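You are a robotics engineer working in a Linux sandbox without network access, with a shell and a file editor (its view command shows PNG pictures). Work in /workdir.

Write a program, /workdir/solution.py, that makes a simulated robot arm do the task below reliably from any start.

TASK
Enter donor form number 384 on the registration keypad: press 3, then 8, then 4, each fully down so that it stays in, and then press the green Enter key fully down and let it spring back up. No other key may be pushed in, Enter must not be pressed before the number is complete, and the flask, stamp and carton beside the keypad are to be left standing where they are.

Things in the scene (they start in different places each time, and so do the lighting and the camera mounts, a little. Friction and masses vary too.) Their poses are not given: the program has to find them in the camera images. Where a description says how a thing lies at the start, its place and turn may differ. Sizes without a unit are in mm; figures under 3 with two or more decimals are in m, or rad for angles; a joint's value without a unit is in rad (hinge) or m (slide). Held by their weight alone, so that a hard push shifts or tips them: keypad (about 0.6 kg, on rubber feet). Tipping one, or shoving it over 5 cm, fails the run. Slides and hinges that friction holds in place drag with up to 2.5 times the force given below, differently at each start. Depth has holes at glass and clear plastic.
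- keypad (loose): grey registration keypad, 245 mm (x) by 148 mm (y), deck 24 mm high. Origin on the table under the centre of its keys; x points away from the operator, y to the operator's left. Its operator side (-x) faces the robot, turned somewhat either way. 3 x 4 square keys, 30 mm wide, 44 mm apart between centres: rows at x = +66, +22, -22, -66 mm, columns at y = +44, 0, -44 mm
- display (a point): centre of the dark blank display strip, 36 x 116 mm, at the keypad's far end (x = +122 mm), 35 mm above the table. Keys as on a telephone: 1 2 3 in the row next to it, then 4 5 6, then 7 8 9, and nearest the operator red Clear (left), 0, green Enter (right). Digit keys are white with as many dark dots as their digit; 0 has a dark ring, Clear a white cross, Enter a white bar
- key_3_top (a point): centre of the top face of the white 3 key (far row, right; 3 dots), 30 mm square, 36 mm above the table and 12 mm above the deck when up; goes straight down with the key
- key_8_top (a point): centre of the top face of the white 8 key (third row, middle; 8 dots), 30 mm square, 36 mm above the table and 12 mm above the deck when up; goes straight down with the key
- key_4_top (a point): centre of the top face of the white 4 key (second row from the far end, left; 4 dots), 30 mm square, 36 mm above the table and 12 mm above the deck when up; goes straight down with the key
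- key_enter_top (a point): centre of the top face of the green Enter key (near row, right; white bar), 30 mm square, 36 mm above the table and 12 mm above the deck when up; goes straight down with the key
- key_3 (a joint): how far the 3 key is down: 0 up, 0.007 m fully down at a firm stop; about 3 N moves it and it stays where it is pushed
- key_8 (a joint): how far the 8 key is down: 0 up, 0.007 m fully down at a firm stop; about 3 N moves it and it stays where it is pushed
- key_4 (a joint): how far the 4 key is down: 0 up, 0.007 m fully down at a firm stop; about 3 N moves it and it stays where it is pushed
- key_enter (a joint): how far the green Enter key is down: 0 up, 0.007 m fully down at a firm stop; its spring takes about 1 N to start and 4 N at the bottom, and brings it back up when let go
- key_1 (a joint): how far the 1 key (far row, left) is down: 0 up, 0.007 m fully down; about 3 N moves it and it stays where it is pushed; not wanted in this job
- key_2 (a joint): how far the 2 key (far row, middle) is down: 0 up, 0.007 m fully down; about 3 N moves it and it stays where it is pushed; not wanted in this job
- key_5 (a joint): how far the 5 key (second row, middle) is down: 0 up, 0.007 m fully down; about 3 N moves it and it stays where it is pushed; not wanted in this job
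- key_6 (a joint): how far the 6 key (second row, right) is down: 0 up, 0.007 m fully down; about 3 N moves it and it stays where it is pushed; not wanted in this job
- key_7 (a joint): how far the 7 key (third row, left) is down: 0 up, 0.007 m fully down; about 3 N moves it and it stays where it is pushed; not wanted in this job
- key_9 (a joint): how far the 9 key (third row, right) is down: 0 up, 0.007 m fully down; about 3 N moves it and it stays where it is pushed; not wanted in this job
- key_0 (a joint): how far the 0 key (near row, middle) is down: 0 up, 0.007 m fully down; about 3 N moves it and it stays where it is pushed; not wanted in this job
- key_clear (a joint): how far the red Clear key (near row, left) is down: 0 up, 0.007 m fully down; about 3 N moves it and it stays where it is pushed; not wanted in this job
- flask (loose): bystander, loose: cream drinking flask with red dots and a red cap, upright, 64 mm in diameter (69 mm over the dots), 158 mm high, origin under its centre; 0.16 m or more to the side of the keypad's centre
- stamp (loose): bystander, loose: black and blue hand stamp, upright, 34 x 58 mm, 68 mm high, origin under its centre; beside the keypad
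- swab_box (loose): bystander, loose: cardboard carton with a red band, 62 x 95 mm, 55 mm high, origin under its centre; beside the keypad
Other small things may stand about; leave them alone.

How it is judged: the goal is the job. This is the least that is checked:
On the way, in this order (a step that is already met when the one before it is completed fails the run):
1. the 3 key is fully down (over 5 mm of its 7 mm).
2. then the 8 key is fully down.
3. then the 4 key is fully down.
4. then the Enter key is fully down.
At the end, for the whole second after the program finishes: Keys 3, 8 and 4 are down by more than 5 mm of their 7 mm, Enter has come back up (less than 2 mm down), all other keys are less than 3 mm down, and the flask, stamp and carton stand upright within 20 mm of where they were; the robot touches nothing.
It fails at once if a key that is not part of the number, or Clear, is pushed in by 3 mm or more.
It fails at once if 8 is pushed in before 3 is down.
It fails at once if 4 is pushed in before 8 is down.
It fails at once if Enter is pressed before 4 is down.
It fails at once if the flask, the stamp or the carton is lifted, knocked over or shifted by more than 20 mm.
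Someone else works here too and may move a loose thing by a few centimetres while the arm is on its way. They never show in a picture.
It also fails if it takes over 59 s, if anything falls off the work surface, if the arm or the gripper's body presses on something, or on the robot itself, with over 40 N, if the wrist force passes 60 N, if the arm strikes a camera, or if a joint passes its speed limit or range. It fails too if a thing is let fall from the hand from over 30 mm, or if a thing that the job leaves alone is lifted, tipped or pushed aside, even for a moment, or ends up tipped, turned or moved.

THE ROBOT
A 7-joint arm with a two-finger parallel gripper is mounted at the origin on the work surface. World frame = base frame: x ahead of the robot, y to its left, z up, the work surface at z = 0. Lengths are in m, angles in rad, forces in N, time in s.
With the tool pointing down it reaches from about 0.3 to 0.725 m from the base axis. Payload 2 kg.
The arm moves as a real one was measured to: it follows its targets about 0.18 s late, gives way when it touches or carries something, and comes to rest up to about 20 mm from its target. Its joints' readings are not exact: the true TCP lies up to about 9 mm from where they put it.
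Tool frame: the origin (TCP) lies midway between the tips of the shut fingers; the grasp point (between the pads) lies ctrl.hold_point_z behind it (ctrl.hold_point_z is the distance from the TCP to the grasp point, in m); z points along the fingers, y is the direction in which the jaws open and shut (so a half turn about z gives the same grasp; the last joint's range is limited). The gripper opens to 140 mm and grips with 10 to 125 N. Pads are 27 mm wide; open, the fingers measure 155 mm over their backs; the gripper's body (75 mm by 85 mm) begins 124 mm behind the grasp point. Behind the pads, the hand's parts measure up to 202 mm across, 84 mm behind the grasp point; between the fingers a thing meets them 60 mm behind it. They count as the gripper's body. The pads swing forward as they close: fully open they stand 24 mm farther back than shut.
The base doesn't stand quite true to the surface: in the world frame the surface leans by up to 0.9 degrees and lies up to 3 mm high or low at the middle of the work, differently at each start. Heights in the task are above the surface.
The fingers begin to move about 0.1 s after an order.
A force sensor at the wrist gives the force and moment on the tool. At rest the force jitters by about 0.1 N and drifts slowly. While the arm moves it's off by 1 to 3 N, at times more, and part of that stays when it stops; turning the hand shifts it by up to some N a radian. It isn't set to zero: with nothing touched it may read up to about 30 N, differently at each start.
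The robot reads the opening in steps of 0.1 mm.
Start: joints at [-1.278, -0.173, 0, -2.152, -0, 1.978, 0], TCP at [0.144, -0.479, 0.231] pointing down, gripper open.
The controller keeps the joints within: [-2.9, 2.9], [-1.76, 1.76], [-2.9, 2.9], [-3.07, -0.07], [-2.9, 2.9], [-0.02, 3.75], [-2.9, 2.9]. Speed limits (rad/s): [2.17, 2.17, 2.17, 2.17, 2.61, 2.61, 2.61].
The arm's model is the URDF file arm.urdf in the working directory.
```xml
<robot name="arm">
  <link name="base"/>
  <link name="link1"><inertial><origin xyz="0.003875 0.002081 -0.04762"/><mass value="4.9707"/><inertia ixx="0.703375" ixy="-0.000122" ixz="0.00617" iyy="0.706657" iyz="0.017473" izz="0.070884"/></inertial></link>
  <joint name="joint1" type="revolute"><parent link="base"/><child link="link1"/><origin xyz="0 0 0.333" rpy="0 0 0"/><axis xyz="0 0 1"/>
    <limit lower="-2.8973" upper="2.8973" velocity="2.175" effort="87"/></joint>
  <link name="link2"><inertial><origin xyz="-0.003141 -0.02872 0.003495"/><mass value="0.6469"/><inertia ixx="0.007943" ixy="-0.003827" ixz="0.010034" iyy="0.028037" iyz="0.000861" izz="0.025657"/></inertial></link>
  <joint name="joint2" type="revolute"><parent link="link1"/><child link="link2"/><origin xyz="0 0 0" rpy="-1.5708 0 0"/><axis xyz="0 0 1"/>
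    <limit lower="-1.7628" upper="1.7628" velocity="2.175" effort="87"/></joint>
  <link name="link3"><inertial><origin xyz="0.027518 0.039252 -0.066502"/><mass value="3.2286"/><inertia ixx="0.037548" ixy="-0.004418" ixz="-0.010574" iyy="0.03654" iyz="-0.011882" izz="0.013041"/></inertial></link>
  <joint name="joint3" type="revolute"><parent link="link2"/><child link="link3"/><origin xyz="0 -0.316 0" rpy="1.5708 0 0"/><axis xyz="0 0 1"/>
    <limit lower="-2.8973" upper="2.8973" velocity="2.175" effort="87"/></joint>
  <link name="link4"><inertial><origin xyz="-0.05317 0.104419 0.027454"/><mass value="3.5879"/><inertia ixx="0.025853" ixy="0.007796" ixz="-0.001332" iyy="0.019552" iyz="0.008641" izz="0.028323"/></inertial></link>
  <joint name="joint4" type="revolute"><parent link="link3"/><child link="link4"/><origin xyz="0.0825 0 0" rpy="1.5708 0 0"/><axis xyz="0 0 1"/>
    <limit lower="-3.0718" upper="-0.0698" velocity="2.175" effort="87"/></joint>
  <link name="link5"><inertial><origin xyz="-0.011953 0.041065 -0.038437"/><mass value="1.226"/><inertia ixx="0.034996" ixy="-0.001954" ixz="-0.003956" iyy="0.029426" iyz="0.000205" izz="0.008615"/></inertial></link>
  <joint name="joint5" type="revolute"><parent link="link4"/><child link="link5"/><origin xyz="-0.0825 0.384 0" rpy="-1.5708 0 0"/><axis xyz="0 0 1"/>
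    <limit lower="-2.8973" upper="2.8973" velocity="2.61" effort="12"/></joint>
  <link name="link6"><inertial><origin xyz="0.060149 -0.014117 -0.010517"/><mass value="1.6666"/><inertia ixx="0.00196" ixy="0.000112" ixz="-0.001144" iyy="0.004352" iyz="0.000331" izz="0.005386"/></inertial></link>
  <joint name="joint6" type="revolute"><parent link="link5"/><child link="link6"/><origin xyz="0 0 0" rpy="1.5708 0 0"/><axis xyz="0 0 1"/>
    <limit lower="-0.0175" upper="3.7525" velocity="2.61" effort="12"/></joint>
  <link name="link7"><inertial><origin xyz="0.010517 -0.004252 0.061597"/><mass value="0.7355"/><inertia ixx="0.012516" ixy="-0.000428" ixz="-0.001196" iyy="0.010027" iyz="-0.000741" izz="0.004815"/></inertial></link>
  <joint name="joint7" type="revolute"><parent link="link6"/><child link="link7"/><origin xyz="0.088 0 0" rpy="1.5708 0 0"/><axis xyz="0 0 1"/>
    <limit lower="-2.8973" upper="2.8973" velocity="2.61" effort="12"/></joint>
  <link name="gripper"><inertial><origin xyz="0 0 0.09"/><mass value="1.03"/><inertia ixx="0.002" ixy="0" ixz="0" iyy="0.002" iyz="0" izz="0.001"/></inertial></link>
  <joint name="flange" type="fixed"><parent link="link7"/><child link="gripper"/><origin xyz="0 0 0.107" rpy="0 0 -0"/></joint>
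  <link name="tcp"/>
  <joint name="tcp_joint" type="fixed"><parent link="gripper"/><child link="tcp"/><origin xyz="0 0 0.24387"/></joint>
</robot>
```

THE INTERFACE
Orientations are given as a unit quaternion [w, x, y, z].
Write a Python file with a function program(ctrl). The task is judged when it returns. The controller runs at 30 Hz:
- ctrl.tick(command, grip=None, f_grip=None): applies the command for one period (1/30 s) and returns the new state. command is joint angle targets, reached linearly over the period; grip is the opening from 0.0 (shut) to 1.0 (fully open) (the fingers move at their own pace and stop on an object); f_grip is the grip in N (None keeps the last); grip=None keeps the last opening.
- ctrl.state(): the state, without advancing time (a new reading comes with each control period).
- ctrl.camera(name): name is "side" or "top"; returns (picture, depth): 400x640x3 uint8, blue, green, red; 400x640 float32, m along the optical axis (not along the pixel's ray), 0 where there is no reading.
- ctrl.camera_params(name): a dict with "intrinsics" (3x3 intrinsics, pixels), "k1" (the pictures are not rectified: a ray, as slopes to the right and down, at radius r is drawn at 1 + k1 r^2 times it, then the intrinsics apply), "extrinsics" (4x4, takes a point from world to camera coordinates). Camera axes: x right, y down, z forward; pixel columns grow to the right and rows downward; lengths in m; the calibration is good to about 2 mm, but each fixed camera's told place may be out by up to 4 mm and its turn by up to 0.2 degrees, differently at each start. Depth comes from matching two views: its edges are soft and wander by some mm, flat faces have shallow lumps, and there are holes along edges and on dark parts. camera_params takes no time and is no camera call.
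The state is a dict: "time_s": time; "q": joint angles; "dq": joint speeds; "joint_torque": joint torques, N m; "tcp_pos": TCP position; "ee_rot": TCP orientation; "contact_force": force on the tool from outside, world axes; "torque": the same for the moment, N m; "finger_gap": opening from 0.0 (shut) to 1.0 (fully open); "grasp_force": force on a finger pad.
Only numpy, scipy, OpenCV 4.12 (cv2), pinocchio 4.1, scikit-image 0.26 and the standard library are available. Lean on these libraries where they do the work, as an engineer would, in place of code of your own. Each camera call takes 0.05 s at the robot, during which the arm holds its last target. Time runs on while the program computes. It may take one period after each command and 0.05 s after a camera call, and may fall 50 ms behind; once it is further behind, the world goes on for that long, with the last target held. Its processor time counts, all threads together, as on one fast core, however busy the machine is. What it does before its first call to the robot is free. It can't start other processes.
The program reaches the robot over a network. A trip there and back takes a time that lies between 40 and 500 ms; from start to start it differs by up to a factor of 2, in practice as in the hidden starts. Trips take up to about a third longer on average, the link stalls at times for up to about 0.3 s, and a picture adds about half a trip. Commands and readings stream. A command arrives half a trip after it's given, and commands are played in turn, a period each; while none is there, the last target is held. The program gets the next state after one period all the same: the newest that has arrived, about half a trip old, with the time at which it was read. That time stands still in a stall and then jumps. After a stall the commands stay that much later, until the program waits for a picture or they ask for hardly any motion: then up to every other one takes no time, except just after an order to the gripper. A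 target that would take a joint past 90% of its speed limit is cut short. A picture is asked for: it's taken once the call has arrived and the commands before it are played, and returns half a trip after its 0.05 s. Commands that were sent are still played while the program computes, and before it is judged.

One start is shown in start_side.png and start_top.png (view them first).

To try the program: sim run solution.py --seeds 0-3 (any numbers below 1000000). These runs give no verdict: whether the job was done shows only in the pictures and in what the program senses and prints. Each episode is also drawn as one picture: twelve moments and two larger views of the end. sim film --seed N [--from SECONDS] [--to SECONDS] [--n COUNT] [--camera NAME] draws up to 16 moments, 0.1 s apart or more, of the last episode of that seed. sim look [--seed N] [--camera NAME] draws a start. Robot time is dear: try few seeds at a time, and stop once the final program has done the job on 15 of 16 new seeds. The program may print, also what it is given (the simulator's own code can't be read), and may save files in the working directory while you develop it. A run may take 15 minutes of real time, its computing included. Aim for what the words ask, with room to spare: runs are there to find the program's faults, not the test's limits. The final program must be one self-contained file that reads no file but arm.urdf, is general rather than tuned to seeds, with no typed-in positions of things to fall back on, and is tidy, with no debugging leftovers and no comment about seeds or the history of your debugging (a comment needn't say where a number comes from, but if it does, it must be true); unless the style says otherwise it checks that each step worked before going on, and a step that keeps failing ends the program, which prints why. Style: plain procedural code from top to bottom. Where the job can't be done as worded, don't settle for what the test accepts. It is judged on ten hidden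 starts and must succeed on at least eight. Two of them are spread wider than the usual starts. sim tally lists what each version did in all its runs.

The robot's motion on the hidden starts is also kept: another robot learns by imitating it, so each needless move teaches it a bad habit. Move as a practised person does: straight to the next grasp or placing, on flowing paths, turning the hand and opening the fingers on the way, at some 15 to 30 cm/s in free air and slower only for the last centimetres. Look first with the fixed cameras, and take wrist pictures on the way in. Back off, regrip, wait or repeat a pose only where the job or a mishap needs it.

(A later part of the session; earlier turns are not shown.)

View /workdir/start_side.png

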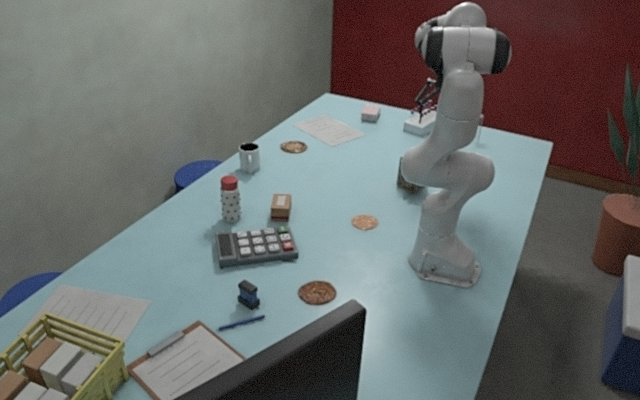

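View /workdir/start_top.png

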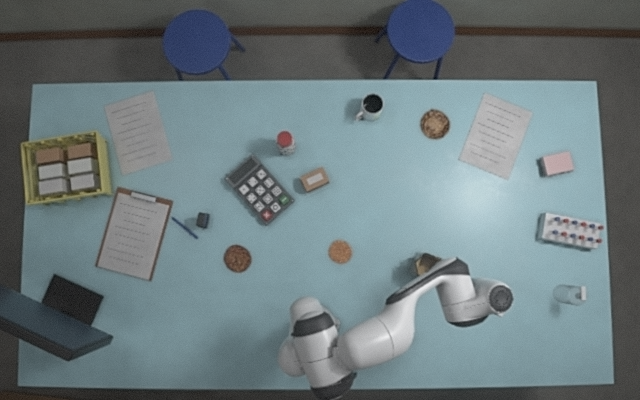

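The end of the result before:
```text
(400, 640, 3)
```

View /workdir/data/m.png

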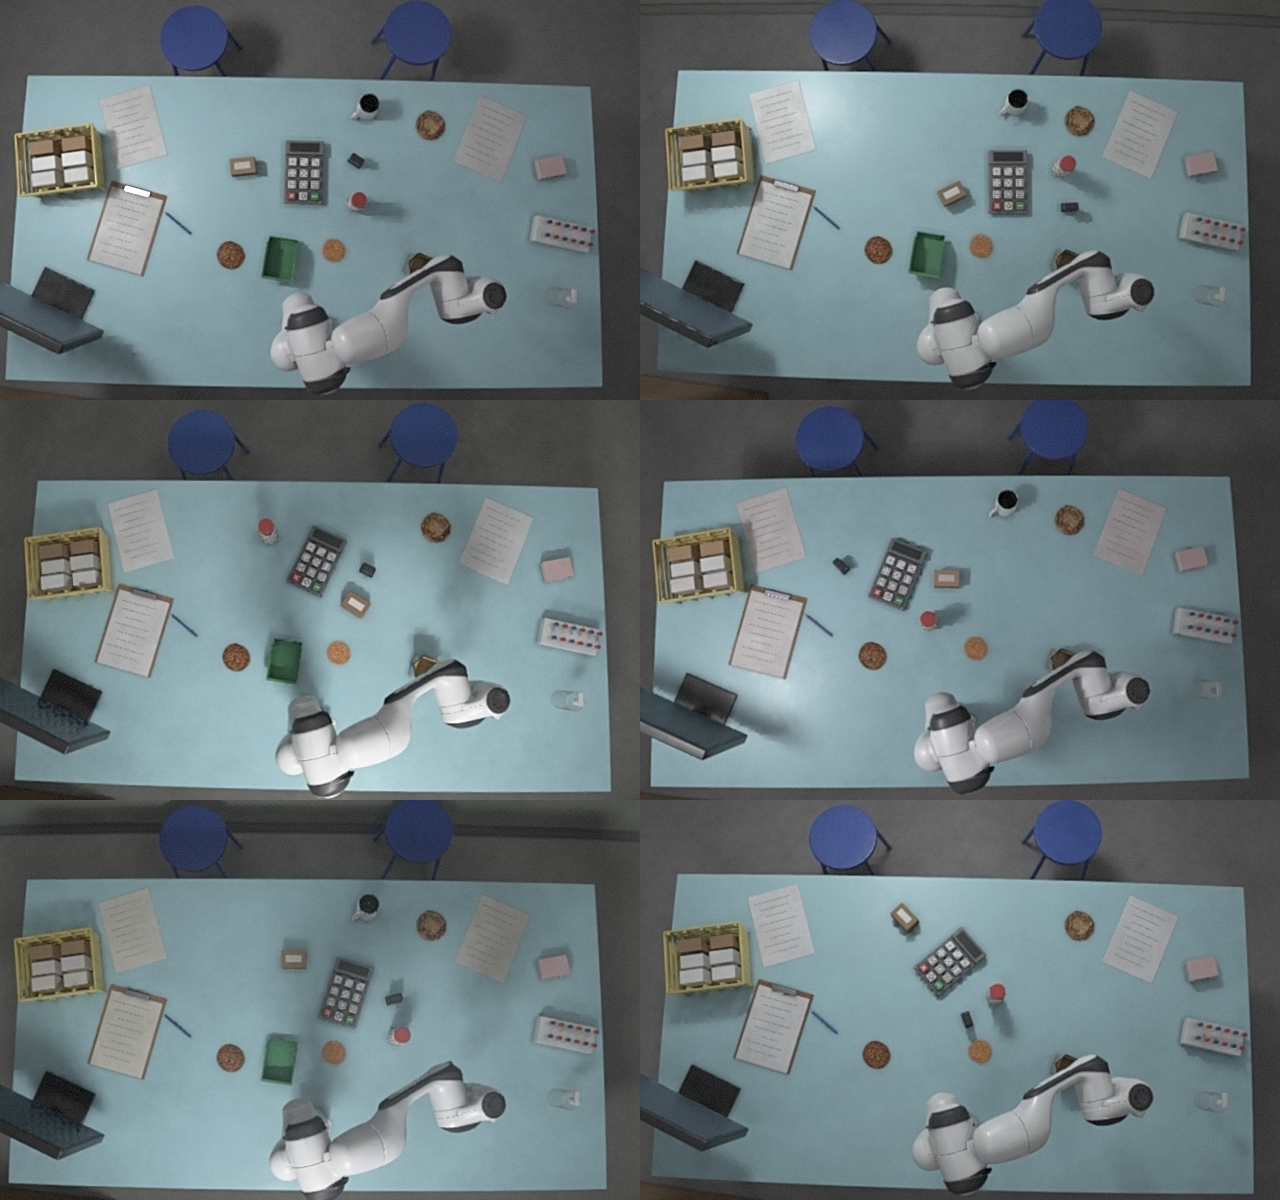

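```bash
cd /workdir; python -c "
import cv2,numpy as np,pickle,glob
d=pickle.load(open(sorted(glob.glob('data/cap_*'))[0],'rb'))
a=d['top'][0][0][115:205,295:395]; b=d['side'][0][0][140:230,240:340]
da=d['top'][0][1][115:205,295:395]; db=d['side'][0][1][140:230,240:340]
from numpy import *
def pts(n,i):
    p=d[n+'_p'];K=p['intrinsics'];E=p['extrinsics'];de=d[n][i][1]
    v,u=mgrid[:400,:640]
    r=cv2.undistortPoints(stack([u,v],-1).reshape(-1,1,2).astype('f8'),K,array([p['k1'],0,0,0])).reshape(400,640,2)
    P=dstack([r*de[...,None],de]); return (P-E[:3,3])@E[:3,:3]
for n in ('top','side'):
    P=pts(n,0);Q=pts(n,1); m=(abs(P[...,2])<.02)&(P[...,0]>.25)&(P[...,0]<.8)&(abs(P[...,1])<.4)
    A=c_[P[m][:,:2]-[.5,0],ones(m.sum())];z=P[m][:,2];c=linalg.lstsq(A,z)[0];print(n,c,std(z-A@c),std((P-Q)[m&(abs(Q[...,2])<.02)][:,2]))
    E=d[n+'_p']['extrinsics'];print(-E[:3,:3].T@E[:3,3])
za=pts('top',0)[115:205,295:395,2];zb=pts('side',0)[140:230,240:340,2]
cm=lambda z:cv2.applyColorMap(clip((z+.01)/.06*255,0,255).astype('u1'),2)
cv2.imwrite('data/m.png',cv2.resize(vstack([hstack([a,b]),hstack([cm(za),cm(zb)])]),None,fx=6,fy=6,interpolation=cv2.INTER_NEAREST))"
```

View /workdir/data/m.png

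```text
top [-0.00148125  0.01152767  0.00250687] 0.005883061222644846 0.007261751282921306
[ 0.24028653 -0.03691612  1.90747635]
side [-0.00130519  0.0057284  -0.0014379 ] 0.00497500076226737 0.003908221097317962
[-0.25923087  1.2602426   1.00270235]
```

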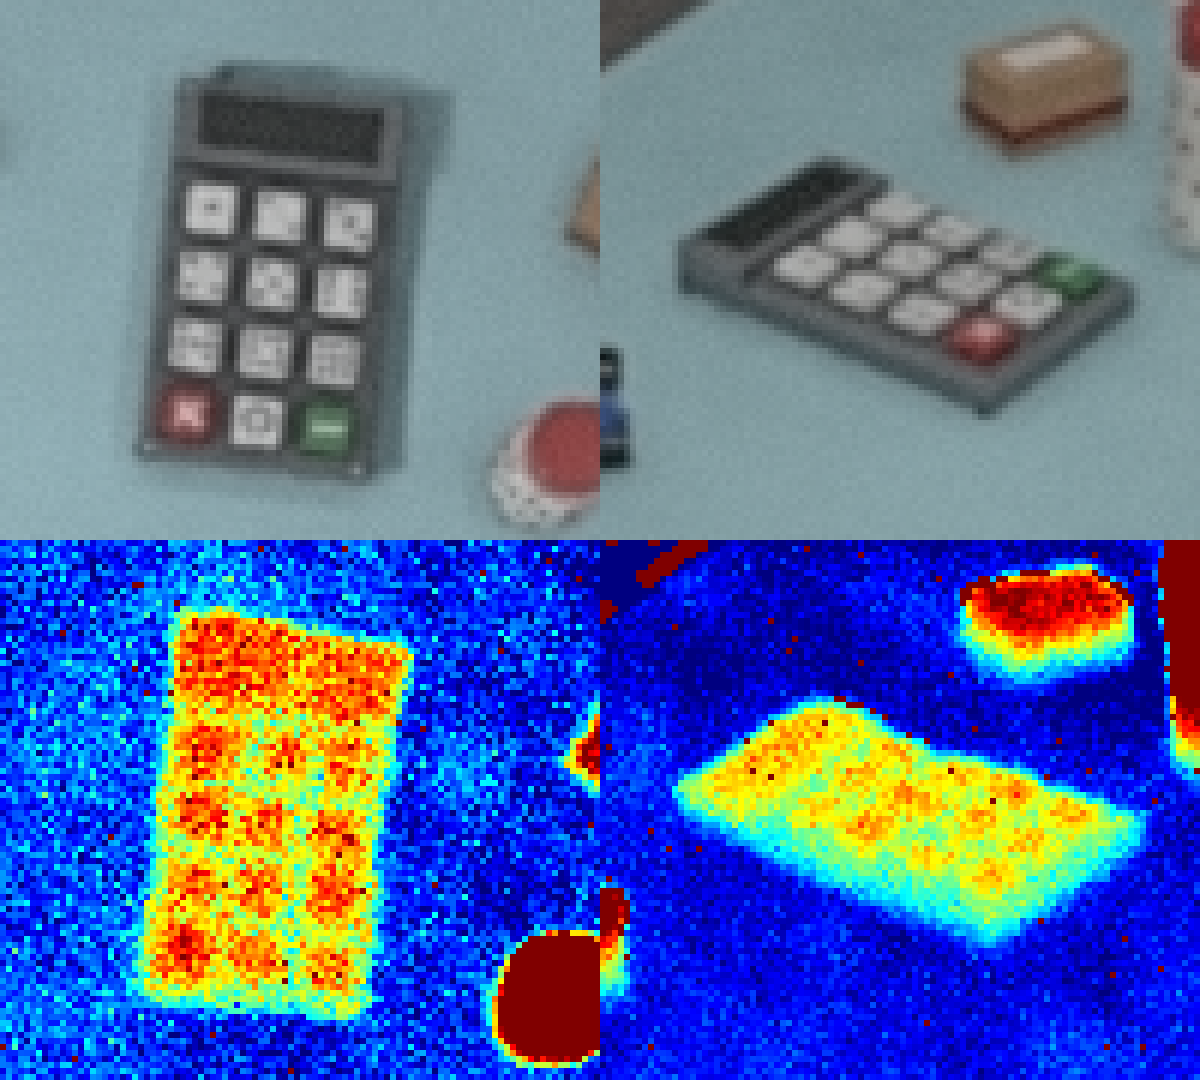

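```bash
cd /workdir; cat > dev/vis.py <<'E'
import numpy as np, cv2
KEY_H=.036; DECK_H=.024
KEYS={n:np.array([.066-.044*(i//3),.044-.044*(i%3)]) for i,n in enumerate("1 2 3 4 5 6 7 8 9 clear 0 enter".split())}
def rot2(a): return np.array([[np.cos(a),-np.sin(a)],[np.sin(a),np.cos(a)]])
def mkcam(p):
    E=p['extrinsics']; K=p['intrinsics']
    v,u=np.mgrid[:400,:640].astype('f4')
    r=cv2.undistortPoints(np.dstack([u,v]).reshape(-1,1,2),K,np.array([p['k1'],0,0,0])).reshape(400,640,2)
    return dict(K=K,k1=p['k1'],R=E[:3,:3],t=E[:3,3],eye=-E[:3,:3].T@E[:3,3],rays=(np.dstack([r,np.ones((400,640))])@E[:3,:3]).astype('f4'))
def project(cam,P):
    c=P@cam['R'].T+cam['t']; s=c[...,:2]/c[...,2:]
    s=s*(1+cam['k1']*(s**2).sum(-1,keepdims=True))
    return (s*np.diag(cam['K'])[:2]+cam['K'][:2,2]).astype('f4')
def cloud(cam,de): return cam['eye'].astype('f4')+cam['rays']*de[...,None]
def table(cam,de):
    P=cloud(cam,de)[::2,::2].reshape(-1,3)
    P=P[(abs(P[:,0]-.5)<.3)&(abs(P[:,1])<.45)&(abs(P[:,2])<.025)]
    A=np.c_[P[:,:2],np.ones(len(P))]; keep=np.ones(len(P),bool)
    for tol in (.012,.01,.01,.01):
        c=np.linalg.lstsq(A[keep],P[keep,2],rcond=None)[0]; keep=abs(A@c-P[:,2])<tol
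    return c
def rectify(cam,im,plane,pose,gx,gy):
    xy=np.dstack([gx,gy])@rot2(pose[2]).T+pose[:2]
    P=np.dstack([xy,xy@plane[:2]+plane[2]+KEY_H])
    return cv2.remap(im,project(cam,P),None,cv2.INTER_LINEAR)
E
cat > dev/v2.py <<'E'
import pickle,glob,sys; sys.path.insert(0,'dev')
from vis import *
rows=[]
for f,pose in zip(sorted(glob.glob('data/cap_*'))[:2],[(.57,-.12,-.08)]*2):
    d=pickle.load(open(f,'rb'))
    gx,gy=np.mgrid[.2:-.2:-.001,.2:-.2:-.001]
    r=[]
    for n in ('top','side'):
        cam=mkcam(d[n+'_p']); pl=table(cam,d[n][0][1]); print(pl, pl@[.5,0,1])
        r.append(rectify(cam,d[n][0][0],pl,np.array(pose),gx,gy))
    rows.append(np.hstack(r))
cv2.imwrite('data/m.png',cv2.resize(np.vstack(rows),None,fx=1.5,fy=1.5))
E
python dev/v2.py
```

View /workdir/data/m.png

```text
[-0.00240179  0.01130025  0.00339326] 0.002192364371922501
[-0.00419807  0.01016352 -0.00030362] -0.0024026539695429588
[-0.0151027   0.00224784  0.00629888] -0.0012524663653063648
[-0.01522553 -0.00108035  0.00369961] -0.003913157229894916
```

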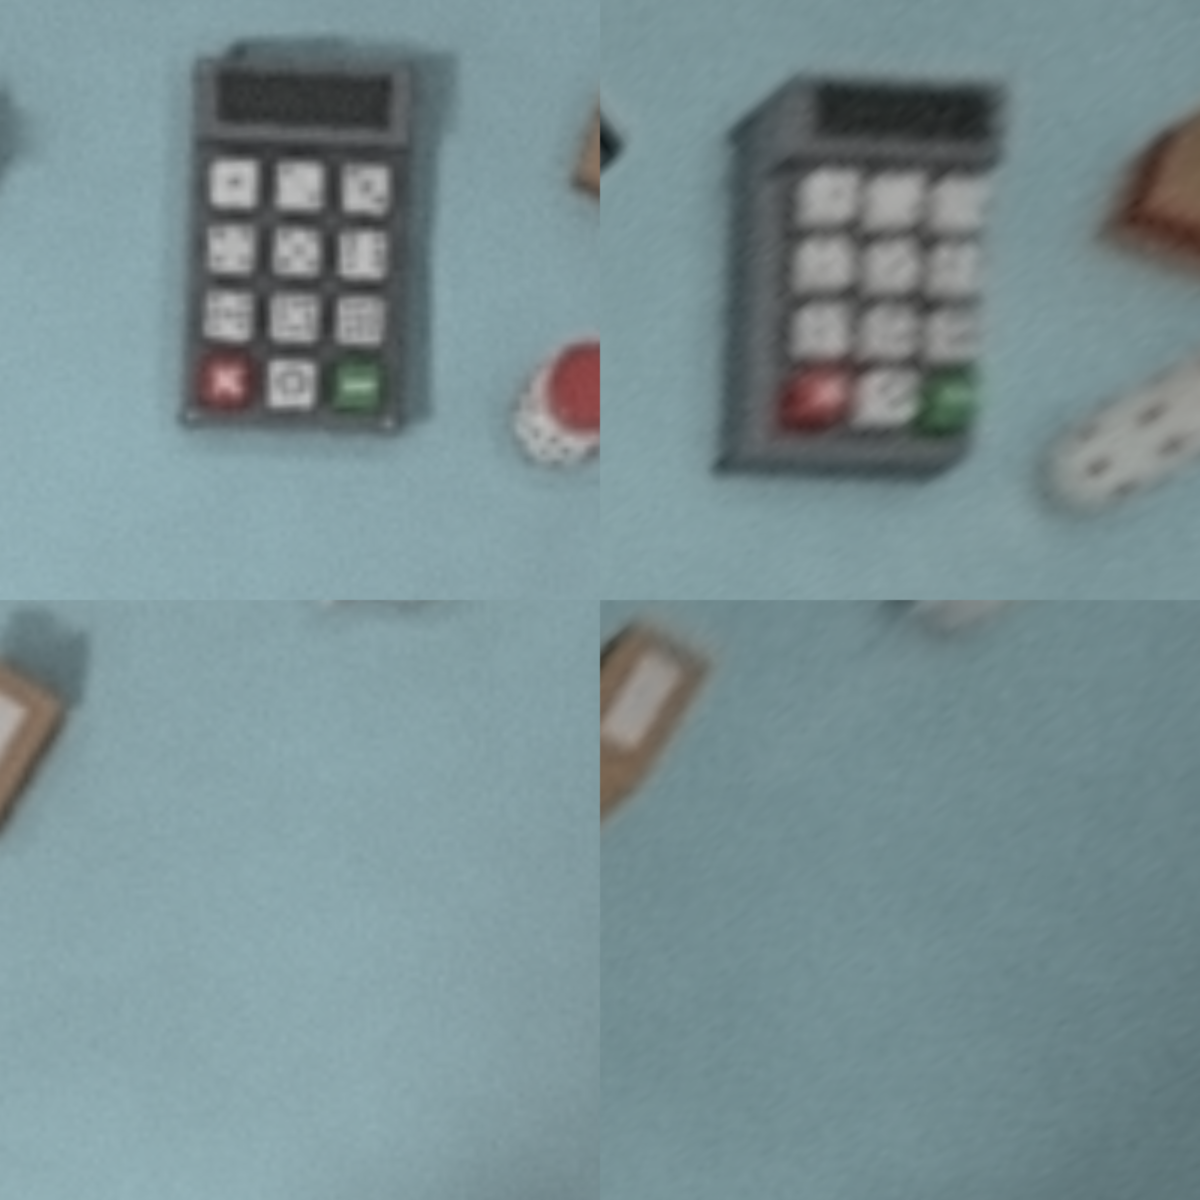

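```bash
cd /workdir; cat >> dev/vis.py <<'E'

def grid(x0,x1,y0,y1,step):
    return np.meshgrid(np.arange(x0,x1+step/2,step),np.arange(y0,y1+step/2,step))
WIN=(-.1,.15,-.076,.076)
def draw(eye,step):
    """keypad seen from eye (keypad frame) on the key-top plane"""
    gx,_=grid(*WIN,step); ss=3
    im=np.empty((gx.shape[0]*ss,gx.shape[1]*ss,3),'u1'); im[:]=(160,155,125)
    def box(c,sx,sy,z0,z1,top,side):
        xy=np.array(c)+np.array([[1,1],[1,-1],[-1,-1],[-1,1]])*[sx/2,sy/2]
        f=[((eye[:2]+(xy-eye[:2])*(eye[2]-KEY_H)/(eye[2]-z)-[WIN[0],WIN[2]])/step*ss+(ss-1)/2) for z in (z0,z1)]
        f=[np.round(a*16).astype('i4') for a in f]
        cv2.fillConvexPoly(im,cv2.convexHull(np.vstack(f)),side,shift=4)
        cv2.fillConvexPoly(im,f[1],top,shift=4)
    box((.0255,0),.245,.148,0,DECK_H,(85,)*3,(70,)*3)
    box((.122,0),.052,.148,DECK_H,.034,(95,)*3,(70,)*3)
    box((.122,0),.036,.116,.034,.035,(40,)*3,(40,)*3)
    for n,c in KEYS.items():
        col=np.array({'clear':(80,80,165),'enter':(85,135,75)}.get(n,(185,185,185)),float)
        box(c,.029,.029,DECK_H,KEY_H,tuple(col),tuple(col*.65))
    im=cv2.resize(im,gx.shape[::-1],interpolation=cv2.INTER_AREA)
    return cv2.GaussianBlur(im,(0,0),.003/step)
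def eye_in(cam,plane,pose):
    return np.r_[(cam['eye'][:2]-pose[:2])@rot2(pose[2]),cam['eye'][2]-plane@[pose[0],pose[1],1]]
def search(cam,im,plane,centre,reach,yaws):
    step=.005; best=(-1,None)
    gx,gy=grid(WIN[0]-reach,WIN[1]+reach,WIN[2]-reach,WIN[3]+reach,step)
    for a in yaws:
        pose=np.r_[centre,a]
        s=cv2.matchTemplate(rectify(cam,im,plane,pose,gx,gy),draw(eye_in(cam,plane,pose),step),cv2.TM_CCOEFF_NORMED)
        _,m,_,loc=cv2.minMaxLoc(s)
        if m>best[0]: best=(m,np.r_[centre+rot2(a)@(np.array(loc)*step-reach),a])
    return best
def refine(cam,im,plane,pose,hidden=None):
    step=.002; gx,gy=grid(*WIN,step)
    for it in range(2):
        T=draw(eye_in(cam,plane,pose),step); I=rectify(cam,im,plane,pose,gx,gy)
        mask=((abs(gy)<.066)&(gx>-.09)&(gx<.142)).astype('u1')
        if hidden is not None: mask[rectify(cam,hidden,plane,pose,gx,gy)>0]=0
        cc,W=cv2.findTransformECC(cv2.cvtColor(T,cv2.COLOR_BGR2GRAY),cv2.cvtColor(I,cv2.COLOR_BGR2GRAY),np.eye(2,3,dtype='f4'),cv2.MOTION_EUCLIDEAN,(3,20,1e-4),mask,1)
        o=np.array([WIN[0],WIN[2]]); sh=o+W[:,2]*step-W[:,:2]@o
        pose=np.r_[pose[:2]+rot2(pose[2])@sh,pose[2]+np.arctan2(W[1,0],W[0,0])]
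    return cc,pose,T,I
E
cat > dev/v2.py <<'E'
import pickle,glob,sys,time; sys.path.insert(0,'dev')
from vis import *
cv2.setNumThreads(1); np.set_printoptions(precision=4,suppress=True)
rows=[]
for f in sorted(glob.glob('data/cap_*')):
    d=pickle.load(open(f,'rb')); r=[]
    for n in ('top','side'):
        t=time.time();cam=mkcam(d[n+'_p']); t1=time.time(); pl=table(cam,d[n][0][1]); t2=time.time()
        if n=='top': s,pose=search(cam,d[n][0][0],pl,np.array([.53,0]),.38,np.radians(np.arange(-80,81,8))); print(s,pose)
        t3=time.time()
        for i in (0,1):
            cc,p,T,I=refine(cam,d[n][i][0],pl,pose); print(n,cc,p)
        print(t1-t,t2-t1,t3-t2,(time.time()-t3)/2)
        r+=[T,I]
    rows.append(np.hstack(r))
cv2.imwrite('data/m.png',cv2.resize(np.vstack(rows),None,fx=2.5,fy=2.5))
E
python dev/v2.py
```

View /workdir/data/m.png

```text
0.865315318107605 [ 0.5791 -0.118  -0.1396]
top 0.9314076128422832 [ 0.581  -0.1174 -0.122 ]
top 0.9317392427123222 [ 0.581  -0.1174 -0.122 ]
0.050324201583862305 0.01121211051940918 0.2824079990386963 0.01096808910369873
side 0.945530260290374 [ 0.5729 -0.1147 -0.1253]
side 0.9466885696533217 [ 0.573  -0.1148 -0.1249]
0.044523000717163086 0.006348609924316406 2.6226043701171875e-06 0.012304902076721191
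0.8226839900016785 [0.5315 0.2704 0.9774]
top 0.935799636207599 [0.5308 0.2742 0.9958]
top 0.9358374241183807 [0.5308 0.2742 0.9957]
0.06686043739318848 0.009273767471313477 0.3066704273223877 0.010185837745666504
side 0.9176323018071602 [0.5352 0.2656 0.9944]
side 0.9178506970910121 [0.5351 0.2657 0.9947]
0.028007030487060547 0.005655765533447266 2.86102294921875e-06 0.01387476921081543
```

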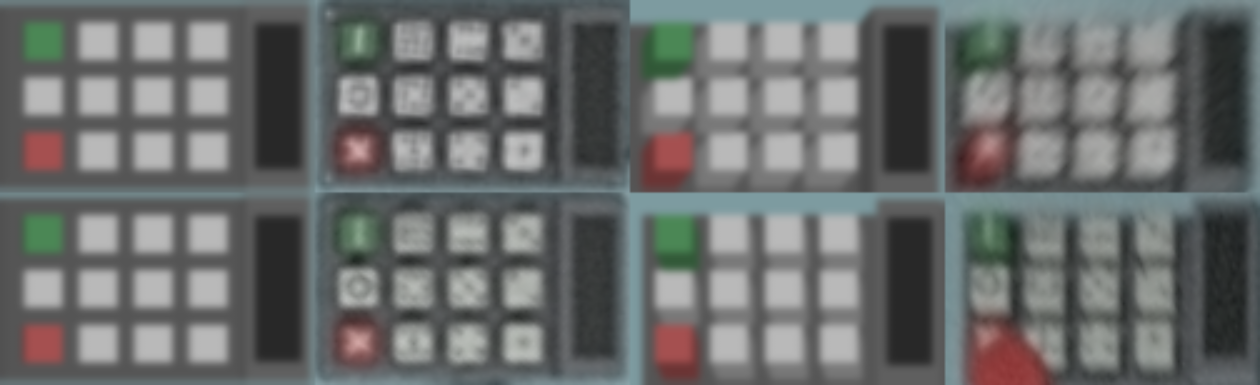

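```bash
cd /workdir; cat > dev/exp1_tail.py <<'E'

import pinocchio as pin, pickle, time
M=pin.buildModelFromUrdf('arm.urdf'); D=M.createData(); F=M.getFrameId('tcp')
def down(a): return np.array([[np.cos(a),np.sin(a),0],[np.sin(a),-np.cos(a),0],[0,0,-1]])
def ik(q,p,a):
    q=q.copy()
    for _ in range(4):
        J=pin.computeFrameJacobian(M,D,q,F,pin.LOCAL_WORLD_ALIGNED); pin.framesForwardKinematics(M,D,q); T=D.oMf[F]
        e=np.r_[p-T.translation,pin.log3(down(a)@T.rotation.T)]
        q+=np.linalg.solve(np.vstack([J,np.eye(7)[2]]),np.r_[e,-q[2]])
    return q
def program(ctrl):
    L=dict(log=[],pics=[])
    cams={n:mkcam(ctrl.camera_params(n)) for n in ('top','side')}
    L['params']={n:ctrl.camera_params(n) for n in cams}
    def pic(n,tag):
        im=ctrl.camera(n); L['pics'].append((n,tag,im,ctrl.state())); return im
    im,de=pic('top','start'); pic('side','start')
    pl=table(cams['top'],de)
    s,pose=search(cams['top'],im,pl,np.array([.53,0]),.38,np.radians(np.arange(-80,81,8)))
    pose=refine(cams['top'],im,pl,pose)[1]; print(pose); L['pose']=pose
    st=ctrl.state(); S=dict(q=st['q'].copy(),p=st['tcp_pos'].copy(),a=st['q'][0])
    def go(p,a,T):
        p0,a0=S['p'],S['a']; n=int(T*30)
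        for i in range(1,n+1):
            u=i/n; u=u**3*(10-15*u+6*u*u)
            S['p']=p0+(p-p0)*u; S['a']=a0+(a-a0)*u; S['q']=ik(S['q'],S['p'],S['a'])
            st=ctrl.tick(S['q'],0.,40); L['log'].append((S['q'].copy(),S['p'].copy(),st))
    def key(n,h):
        xy=pose[:2]+rot2(pose[2])@KEYS[n]; return np.r_[xy,pl@np.r_[xy,1]+KEY_H+h]
    a=pose[2]-np.pi/2
    go(key('3',.2),a,3); go(key('3',.04),a,1.2); go(S['p'],a,1)
    pic('side','3'); pic('top','3')
    for k in ('8','4','enter'):
        go(key(k,.04),a,.7); go(S['p'],a,.7); pic('side',k)
    go(key('enter',.025),a,.7); go(S['p'],a,.7); pic('side',k)
    pickle.dump(L,open('data/e1_%d.pkl'%(time.time()*1000),'wb'))
E
cat dev/vis.py dev/exp1_tail.py > dev/exp1.py; sim run dev/exp1.py --seeds 2-3; ls pics
```

```text
seed 2: ran (13.92 s, 0.2 s of it while the program computed)
  peaks (forces smoothed over 0.04 s; joint_speed as a share of its limit): {'wrist_N': 2.36, 'joint_speed': 0.42}
  printed:
    [ 0.54170301  0.02131197 -0.01560965]
seed 3: ran (14.09 s, 0.19 s of it while the program computed)
  peaks (forces smoothed over 0.04 s; joint_speed as a share of its limit): {'wrist_N': 2.78, 'joint_speed': 0.37}
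  printed:
    [ 0.48876096 -0.19918364  0.01973627]
seed 2 drawn, picture: /workdir/pics/film_4_2.png
seed 3 drawn, picture: /workdir/pics/film_4_3.png
2 run
film_4_2.png
film_4_3.png
look_1.png
look_2.png
look_3.png
look_4.png
look_5.png
look_6.png
```

View /workdir/pics/film_4_2.png

```bash
cd /workdir; cat > dev/a1.py <<'E'
import pickle,glob,sys,time; sys.path.insert(0,'dev')
from vis import *
np.set_printoptions(precision=1,suppress=True,linewidth=200)
rows=[]
for f in sorted(glob.glob('data/e1_*')):
    L=pickle.load(open(f,'rb')); cam=mkcam(L['params']['side'])
    for i,(q,p,s) in enumerate(L['log']):
        if i%8==0: print(i,'%.2f'%s['time_s'],p*1e3,(s['tcp_pos']-p)*1e3,(s['q']-q)*1e3,s['contact_force'],'%.2f'%s['finger_gap'])
    r=[]
    for n,tag,(im,de),s in L['pics']:
        if n=='side' and tag in('3','8','4'):
            u,v=project(cam,s['tcp_pos']); a,b=int(u)-35,int(v)-70
            c=cv2.resize(im[b:b+100,a:a+70],None,fx=6,fy=6,interpolation=cv2.INTER_CUBIC)
            cv2.circle(c,(int((u-a+.5)*6),int((v-b+.5)*6)),3,(0,255,255),-1); r.append(c)
    rows.append(np.hstack(r))
cv2.imwrite('data/m.png',np.vstack(rows))
E
python dev/a1.py
```

View /workdir/data/m.png

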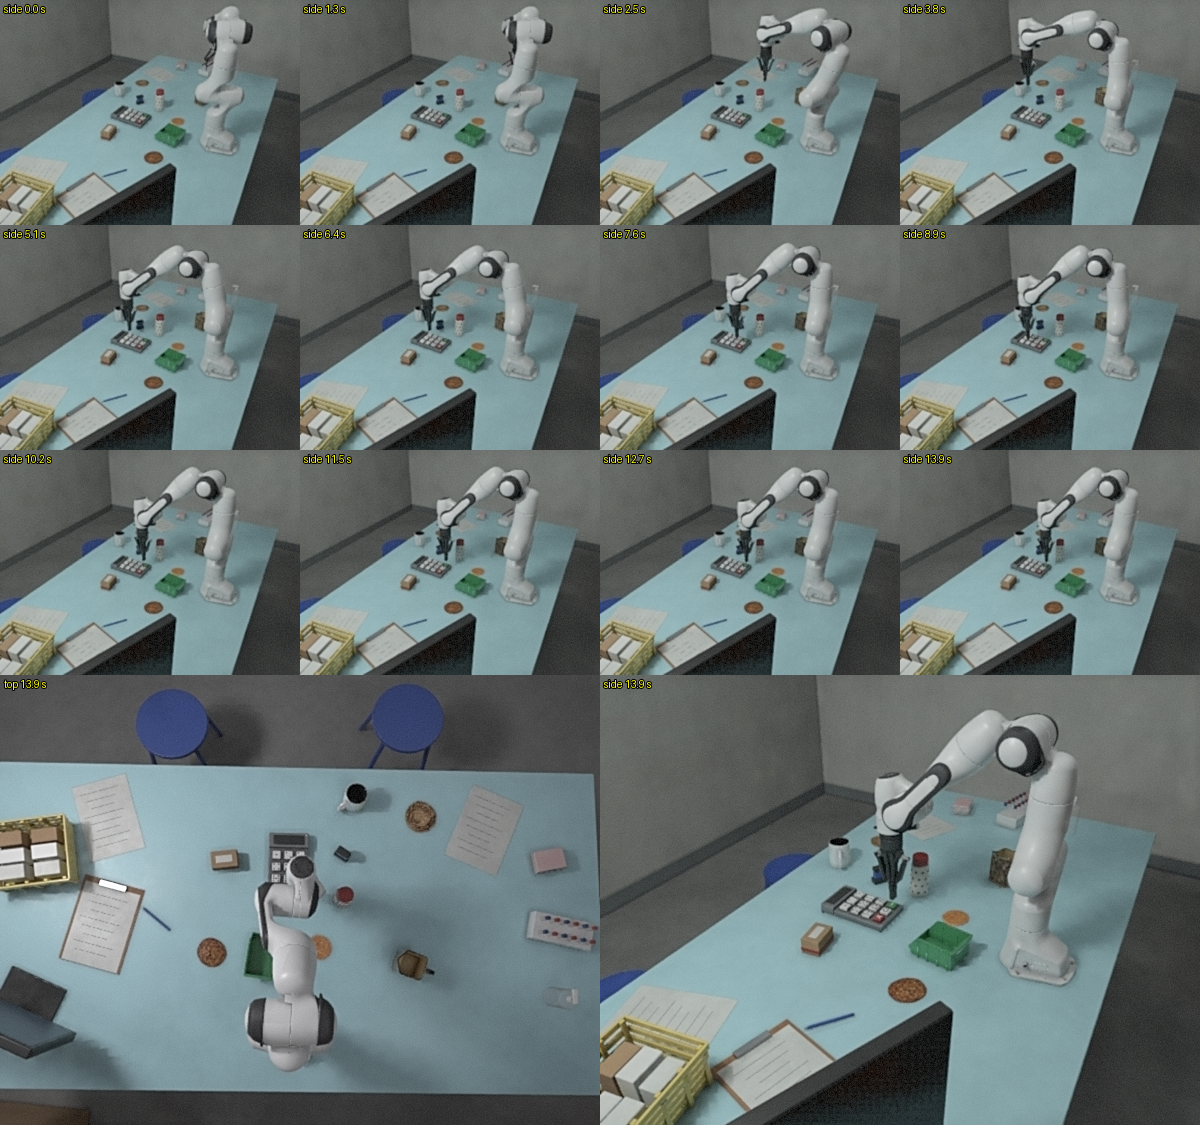

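```text
0 0.58 [ 144.3 -478.5  228.6] [-0. -0. -0.] [-0.   5.   0.   6.5  0.  -6.4 -0. ] [-0.1 -1.6 -6.5] 1.00
8 0.85 [ 148.2 -474.6  228.7] [-4.  -3.8 -0.4] [ -9.9  13.4   0.   14.5   0.   -6.7 -12.5] [-0.1 -1.9 -6.7] 0.83
16 1.11 [ 167.3 -455.9  229.2] [-22.3 -21.6  -2. ] [-56.8  49.8  -0.   49.2   0.   -7.2 -74.2] [-0.7 -2.1 -5.8] 0.36
24 1.38 [ 206.7 -417.1  230.2] [-43.3 -48.5  -6.7] [-122.6  105.8    0.    94.7    0.    -5.  -163.6] [-0.6 -3.1 -8.3] 0.00
32 1.64 [ 265.3 -359.5  231.7] [-61.2 -73.   -7.7] [-194.9  119.2    0.2  100.6    0.     1.5 -251.4] [ 0.3 -2.7 -7.2] 0.00
40 1.91 [ 337.3 -288.8  233.6] [-72.3 -86.9  -6.4] [-251.2   63.6    3.1   46.2    0.     7.  -315.7] [-2.  -3.2 -4.1] 0.00
48 2.17 [ 414.  -213.4  235.5] [-77.  -88.4  -5.7] [-260.   -33.7    6.3  -46.5    0.     8.8 -326.4] [ 0.7 -0.3 -6.1] 0.00
56 2.44 [ 486.  -142.7  237.4] [-83.5 -74.7  -6. ] [-215.9 -145.3    7.1 -163.6    0.    17.4 -280.1] [-2.2 -1.6 -6.8] 0.00
64 2.71 [544.6 -85.1 238.9] [-75.5 -60.2  -2.9] [-152.1 -188.8    7.1 -220.2    0.    39.9 -207.7] [-0.4  0.1 -7.6] 0.00
72 2.98 [584.  -46.3 239.9] [-51.9 -42.1  -4.8] [ -92.5 -156.8    7.1 -207.1    0.    67.4 -135.3] [ 0.6 -2.2 -6. ] 0.00
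80 3.25 [603.  -27.6 240.4] [-25.7 -20.   -7.3] [ -43.6  -90.     7.1 -138.5    0.    65.1  -71.8] [-0.5 -1.6 -6.5] 0.00
88 3.51 [607.  -23.7 240.5] [-7.6 -5.1 -7.5] [-16.2 -34.2   7.1 -67.3   0.   46.2 -33.6] [ 0.8 -1.2 -5.8] 0.00
96 3.78 [607.  -23.7 231.9] [-0.3 -1.4  1.4] [ -9.5 -13.5   7.1 -16.8   0.   14.6 -22.5] [-0.6 -1.7 -6.2] 0.00
104 4.05 [607.  -23.7 185. ] [-0.6 -1.4 44.8] [ -9.5 -33.5   7.1  69.8   0.  -97.9 -21.9] [ 1.3 -2.7 -6.2] 0.00
112 4.31 [607.  -23.7 120.9] [-1.6 -1.3 72.9] [  -9.5  -60.8    7.2  112.3    0.  -184.4  -21.5] [ 0.5 -1.9 -5.4] 0.00
120 4.58 [607.  -23.7  83.9] [-1.7 -1.1 40.8] [  -9.5  -40.6    7.2   58.7    0.  -116.4  -21.5] [ 0.1 -1.  -7. ] 0.00
128 4.84 [607.  -23.7  80.5] [-3.9 -0.9 -0.9] [ -9.5  11.6   7.2  20.6   0.  -33.6 -21.5] [ 0.2 -0.4 -7.8] 0.00
136 5.12 [607.  -23.7  80.5] [-3.5 -0.9 -6. ] [ -9.5  19.7   7.1  18.1   0.  -22.9 -21.5] [-0.2 -2.1 -6.6] 0.00
144 5.38 [607.  -23.7  80.5] [-3.4 -1.  -6. ] [ -9.5  19.7   7.1  18.1   0.  -22.4 -21.5] [-0.2 -1.6 -6.6] 0.00
152 5.64 [607.  -23.7  80.5] [-3.3 -1.  -6. ] [ -9.5  19.7   7.1  18.1   0.  -22.4 -21.5] [-0.2 -1.7 -6.3] 0.00
160 6.32 [599.  -19.6  80.5] [ 4.6 -5.1 -6. ] [-15.9  41.8   7.1  50.7   0.  -33.  -27.9] [-0.3 -1.9 -6.4] 0.00
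168 6.58 [544.6   8.7  80.7] [ 56.9 -31.6  -7.5] [-61.7 184.4   7.1 248.7   0.  -89.  -72.4] [ 1.7 -3.  -6.8] 0.00
176 6.85 [519.7  21.7  80.8] [ 44.2 -18.8 -12.7] [-44.2 161.7   7.1 192.7   0.  -63.1 -54.3] [ 1.3 -1.6 -6.1] 0.00
184 7.12 [519.7  21.7  80.8] [ 4.2  2.  -6.4] [ -3.9  47.    7.1  50.9   0.  -35.3 -17.4] [ 0.1 -0.6 -5.9] 0.00
192 7.38 [519.7  21.7  80.8] [-1.2  0.3 -4.6] [ -3.8  26.1   4.3  27.4   0.  -28.6 -17.2] [-0.5 -1.6 -6.5] 0.00
200 7.85 [520.7  22.7  80.8] [-2.5 -0.8 -5. ] [ -5.6  23.2   4.1  22.3   0.  -26.3 -19. ] [-0.4 -1.5 -6.7] 0.00
208 8.12 [544.   45.2  81.1] [-25.5 -23.3  -5.2] [-45.  -41.8   4.1 -65.5   0.   -2.7 -58.4] [-0.2 -1.7 -6.2] 0.00
216 8.38 [564.1  64.6  81.4] [-34.3 -28.   -1.6] [ -49.2  -85.6    4.1 -119.4    0.    21.9  -60.9] [-0.3 -2.1 -6.4] 0.00
224 8.66 [564.4  65.   81.4] [-8.2 -2.1 -1.9] [ -6.3 -23.7   4.1 -40.4   0.   22.4 -21.8] [ 1.1 -0.7 -6.9] 0.00
232 8.93 [564.4  65.   81.4] [-3.5 -0.3 -6.1] [ -4.   -1.8   3.9 -21.5   0.   22.4 -19.9] [ 0.1 -1.9 -6.8] 0.00
240 9.38 [564.3  64.9  81.4] [-2.7 -0.2 -5.6] [ -3.8  -1.5   3.9 -19.8   0.   22.2 -19.8] [-0.3 -2.  -6.5] 0.00
248 9.65 [531.5  33.1  81. ] [30.1 31.5 -5.2] [ 48.4  92.    3.6 109.8   0.  -13.8  32.5] [ 0.1 -1.9 -6.4] 0.00
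256 9.93 [479.6 -17.2  80.3] [ 63.2  57.8 -10.5] [111.2 204.6  -0.6 239.6   0.  -54.  113.9] [-0.4 -2.2 -6.6] 0.00
264 10.18 [475.  -21.7  80.3] [16.9  4.8 -9.8] [ 18.5  93.2  -7.1  95.    0.  -39.5  28. ] [-2.2 -5.1 -7.4] 0.00
272 10.46 [475.  -21.7  80.3] [-1.4 -2.9 -3.9] [ -1.4  27.2  -4.9  28.4   0.  -30.2  10.4] [-0.5 -1.8 -6.2] 0.00
280 10.72 [475.  -21.7  80.3] [-2.  -2.  -4.4] [ -1.3  25.6  -3.2  24.4   0.  -26.8  10.4] [-0.  -1.6 -6.7] 0.00
288 11.19 [475.  -21.7  77.1] [-2.  -2.  -1.3] [ -1.3  19.6  -3.2  26.9   0.  -35.2  10.4] [ 0.  -2.  -6.6] 0.00
296 11.47 [475.  -21.7  67.4] [-2.2 -2.   7. ] [ -1.3   0.8  -3.2  29.3   0.  -53.7  10.4] [ 0.  -2.  -6.3] 0.00
304 11.72 [475.  -21.7  65.3] [-4.1 -1.9  3.2] [ -1.3  -0.4  -3.2  15.4   0.  -37.3  10.4] [-0.1 -1.5 -5.9] 0.00
312 11.99 [475.  -21.7  65.3] [-4.8 -1.9 -0.9] [ -1.3   7.   -3.2  12.1   0.  -28.   10.4] [-0.1 -1.9 -6.2] 0.00
320 12.26 [475.  -21.7  65.3] [-4.7 -1.9 -0.9] [ -1.3   7.3  -3.2  12.1   0.  -27.7  10.4] [ 0.1 -2.  -6.2] 0.00
0 0.59 [ 144.3 -478.5  228.6] [-0. -0. -0.] [-0.   5.   0.   6.5  0.  -6.4 -0. ] [2.1 0.2 0.4] 1.00
8 0.86 [ 147.8 -476.5  228.7] [-3.5 -2.  -0.2] [ -7.9   8.1  -0.    9.3   0.   -6.5 -10.3] [ 2.2  0.4 -0.1] 0.87
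16 1.12 [ 164.7 -466.7  229. ] [-20.1 -11.4  -1.4] [-45.6  21.8   0.   21.2   0.   -6.4 -60. ] [ 2.1 -0.1 -0.4] 0.39
24 1.39 [ 199.8 -446.6  229.6] [-42.4 -26.5  -3.1] [ -99.5   39.5    0.    36.     0.    -5.7 -138.9] [ 0.9 -0.4  1.2] 0.00
32 1.66 [ 251.9 -416.6  230.6] [-59.6 -40.9  -6.1] [-145.9   46.5   -0.    36.1    0.    -3.5 -199.9] [0.9 0.4 0.5] 0.00
40 1.93 [ 315.8 -379.8  231.7] [-69.6 -48.5  -6.6] [-172.3   17.1    0.4    3.9    0.     0.4 -235. ] [ 2.2 -2.5 -0. ] 0.00
48 2.19 [ 384.  -340.6  232.9] [-78.3 -47.6  -7.2] [-180.2  -41.7    2.1  -61.5    0.     8.  -247.4] [ 1.7  0.3 -1.4] 0.00
56 2.47 [ 448.  -303.8  234.1] [-78.4 -36.7  -4.8] [-151.6 -110.7    3.2 -136.4    0.    22.5 -214.9] [1.6 0.1 0.6] 0.00
64 2.73 [ 500.1 -273.8  235. ] [-68.7 -31.1  -3.9] [-117.5 -131.1    3.3 -167.5    0.    42.9 -174.3] [ 3.7  0.3 -0. ] 0.00
72 2.99 [ 535.2 -253.6  235.6] [-46.5 -22.6  -5.8] [ -75.2 -108.3    3.3 -154.5    0.    62.5 -120.1] [ 2.  -0.  -0.5] 0.00
80 3.27 [ 552.1 -243.9  235.9] [-23.2 -11.2  -6.8] [ -36.7  -64.9    3.3 -105.6   -0.    57.   -67.7] [ 2.7  0.2 -0.4] 0.00
88 3.53 [ 555.6 -241.9  236. ] [-6.5 -3.6 -6.8] [-13.1 -26.4   3.3 -55.5   0.   43.4 -33.4] [ 2.2  0.6 -0. ] 0.00
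96 3.79 [ 555.6 -241.9  227.4] [-0.7 -2.3  2. ] [ -7.3 -14.    3.3 -16.5   0.   15.7 -23.6] [ 2.2  0.2 -0.1] 0.00
104 4.07 [ 555.6 -241.9  180.5] [-0.9 -2.3 45.8] [ -7.3 -36.5   3.3  68.2   0.  -96.6 -22.9] [ 2.2 -0.5  1. ] 0.00
112 4.33 [ 555.6 -241.9  116.4] [-2.  -1.7 76.8] [  -7.3  -66.7    3.3  114.8    0.  -190.9  -22.6] [ 3.2 -0.9 -0.1] 0.00
120 4.60 [ 555.6 -241.9   79.4] [-1.9 -1.7 43. ] [  -7.3  -44.7    3.3   59.     0.  -118.8  -22.6] [2.  0.9 0.1] 0.00
128 4.86 [ 555.6 -241.9   76. ] [-3.9 -0.8  0.7] [ -7.3   9.2   3.3  21.2   0.  -34.6 -22.6] [ 2.2  0.8 -2.1] 0.00
136 5.12 [ 555.6 -241.9   76. ] [-3.6 -0.9 -5.9] [ -7.3  19.8   3.3  18.2   0.  -21.5 -22.6] [ 2.4 -0.1  0. ] 0.00
144 5.39 [ 555.6 -241.9   76. ] [-3.4 -1.  -5.9] [ -7.3  19.8   3.3  18.2   0.  -20.8 -22.6] [ 2.1  0.  -0.2] 0.00
152 5.66 [ 555.6 -241.9   76. ] [-3.4 -1.  -5.9] [ -7.3  19.8   3.3  18.2   0.  -20.8 -22.6] [ 2.2 -0.  -0.2] 0.00
160 6.38 [ 547.5 -238.    75.9] [ 4.7 -4.9 -5.8] [ -7.8  43.9   3.3  54.3   0.  -32.8 -23.1] [ 2.2  0.1 -0.3] 0.00
168 6.64 [ 492.1 -211.7   75.2] [ 58.2 -30.4  -6.4] [-11.7 201.6   3.3 275.9   0.  -97.1 -26.8] [3.4 0.5 0.6] 0.00
176 6.92 [ 466.8 -199.6   74.9] [ 45.6 -24.9 -12.4] [-12.4 180.5   3.3 217.4   0.  -67.5 -26.8] [ 4.2 -0.8 -0. ] 0.00
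184 7.18 [ 466.8 -199.6   74.9] [ 4.3 -4.9 -6.5] [ -8.9  51.    3.3  54.6   0.  -34.2 -23.3] [ 1.   0.5 -0. ] 0.00
192 7.44 [ 466.8 -199.6   74.9] [-1.7 -2.3 -4.1] [ -8.9  25.3   3.3  27.    0.  -27.  -23.2] [ 1.8 -0.1 -0.3] 0.00
200 7.95 [ 467.8 -198.6   74.9] [-3.  -3.2 -4.6] [-11.5  24.    3.3  23.7   0.  -24.9 -25.9] [ 1.9 -0.2 -0.1] 0.00
208 8.22 [ 490.2 -175.2   75.3] [-25.1 -26.1  -4.9] [-68.7  -8.4   3.3 -19.6   0.  -13.7 -82.4] [ 1.4 -0.8 -0.4] 0.00
216 8.48 [ 509.6 -155.1   75.5] [-33.1 -26.2  -3.8] [-71.5 -38.7   3.3 -58.1   0.    0.1 -83. ] [ 2.1 -0.7  0.4] 0.00
224 8.74 [ 509.9 -154.8   75.5] [-10.6   0.9  -1.3] [ -7.6 -19.    3.3 -27.2   0.    0.4 -23.8] [ 2.6  1.5 -0.2] 0.00
232 9.02 [ 509.9 -154.8   75.5] [-7.   2.5 -3.6] [ -1.9  -5.6   2.5 -15.9   0.    0.4 -18.9] [ 2.4 -0.1 -0.3] 0.00
240 9.51 [ 509.8 -154.8   75.5] [-6.6  2.5 -3.5] [ -1.7  -5.    2.4 -15.    0.    0.3 -18.7] [ 2.   0.2 -0. ] 0.00
248 9.78 [ 478.2 -187.8   75.1] [25.  35.2 -3.1] [ 77.6  44.6   2.1  52.2   0.  -17.3  60.6] [2.  0.4 0.2] 0.00
256 10.05 [ 428.  -239.9   74.3] [60.4 62.4 -5.5] [162.2 101.1   0.2 118.9   0.  -36.2 165.2] [ 4.3  3.1 -1.1] 0.00
264 10.31 [ 423.6 -244.5   74.3] [12.4  4.2 -9. ] [ 29.1  64.5  -9.   62.4   0.  -29.1  36.5] [-1.2 -3.7  0.4] 0.00
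272 10.58 [ 423.6 -244.5   74.3] [-2.2 -5.  -5.9] [ -4.2  34.5  -6.9  32.5   0.  -25.9   6. ] [ 2.2  0.2 -0.2] 0.00
280 10.85 [ 423.6 -244.5   74.3] [-1.1 -2.  -5.8] [ -1.4  32.3  -3.3  29.6   0.  -24.3   6. ] [ 2.3 -0.3 -0.2] 0.00
288 11.35 [ 423.6 -244.5   71.1] [-1.1 -2.  -2.7] [ -1.4  26.3  -3.3  31.8   0.  -32.5   6. ] [ 2.1 -0.1 -0. ] 0.00
296 11.62 [ 423.6 -244.5   61.4] [-1.3 -1.9  5.8] [ -1.4   7.6  -3.3  34.3   0.  -51.4   6. ] [ 2.3 -0.2  0.1] 0.00
304 11.88 [ 423.6 -244.5   59.3] [-3.4 -0.7  2.6] [ -1.4   3.8  -3.3  18.5   0.  -35.2   6. ] [2.9 0.1 0.2] 0.00
312 12.14 [ 423.6 -244.5   59.3] [-4.3 -0.2 -0.6] [ -1.3   7.4  -3.3  13.3   0.  -26.8   6. ] [ 2.3 -0.  -0. ] 0.00
320 12.42 [ 423.6 -244.5   59.3] [-4.2 -0.2 -0.6] [ -1.4   7.6  -3.3  13.3   0.  -26.4   6. ] [ 2.3  0.  -0.1] 0.00
```

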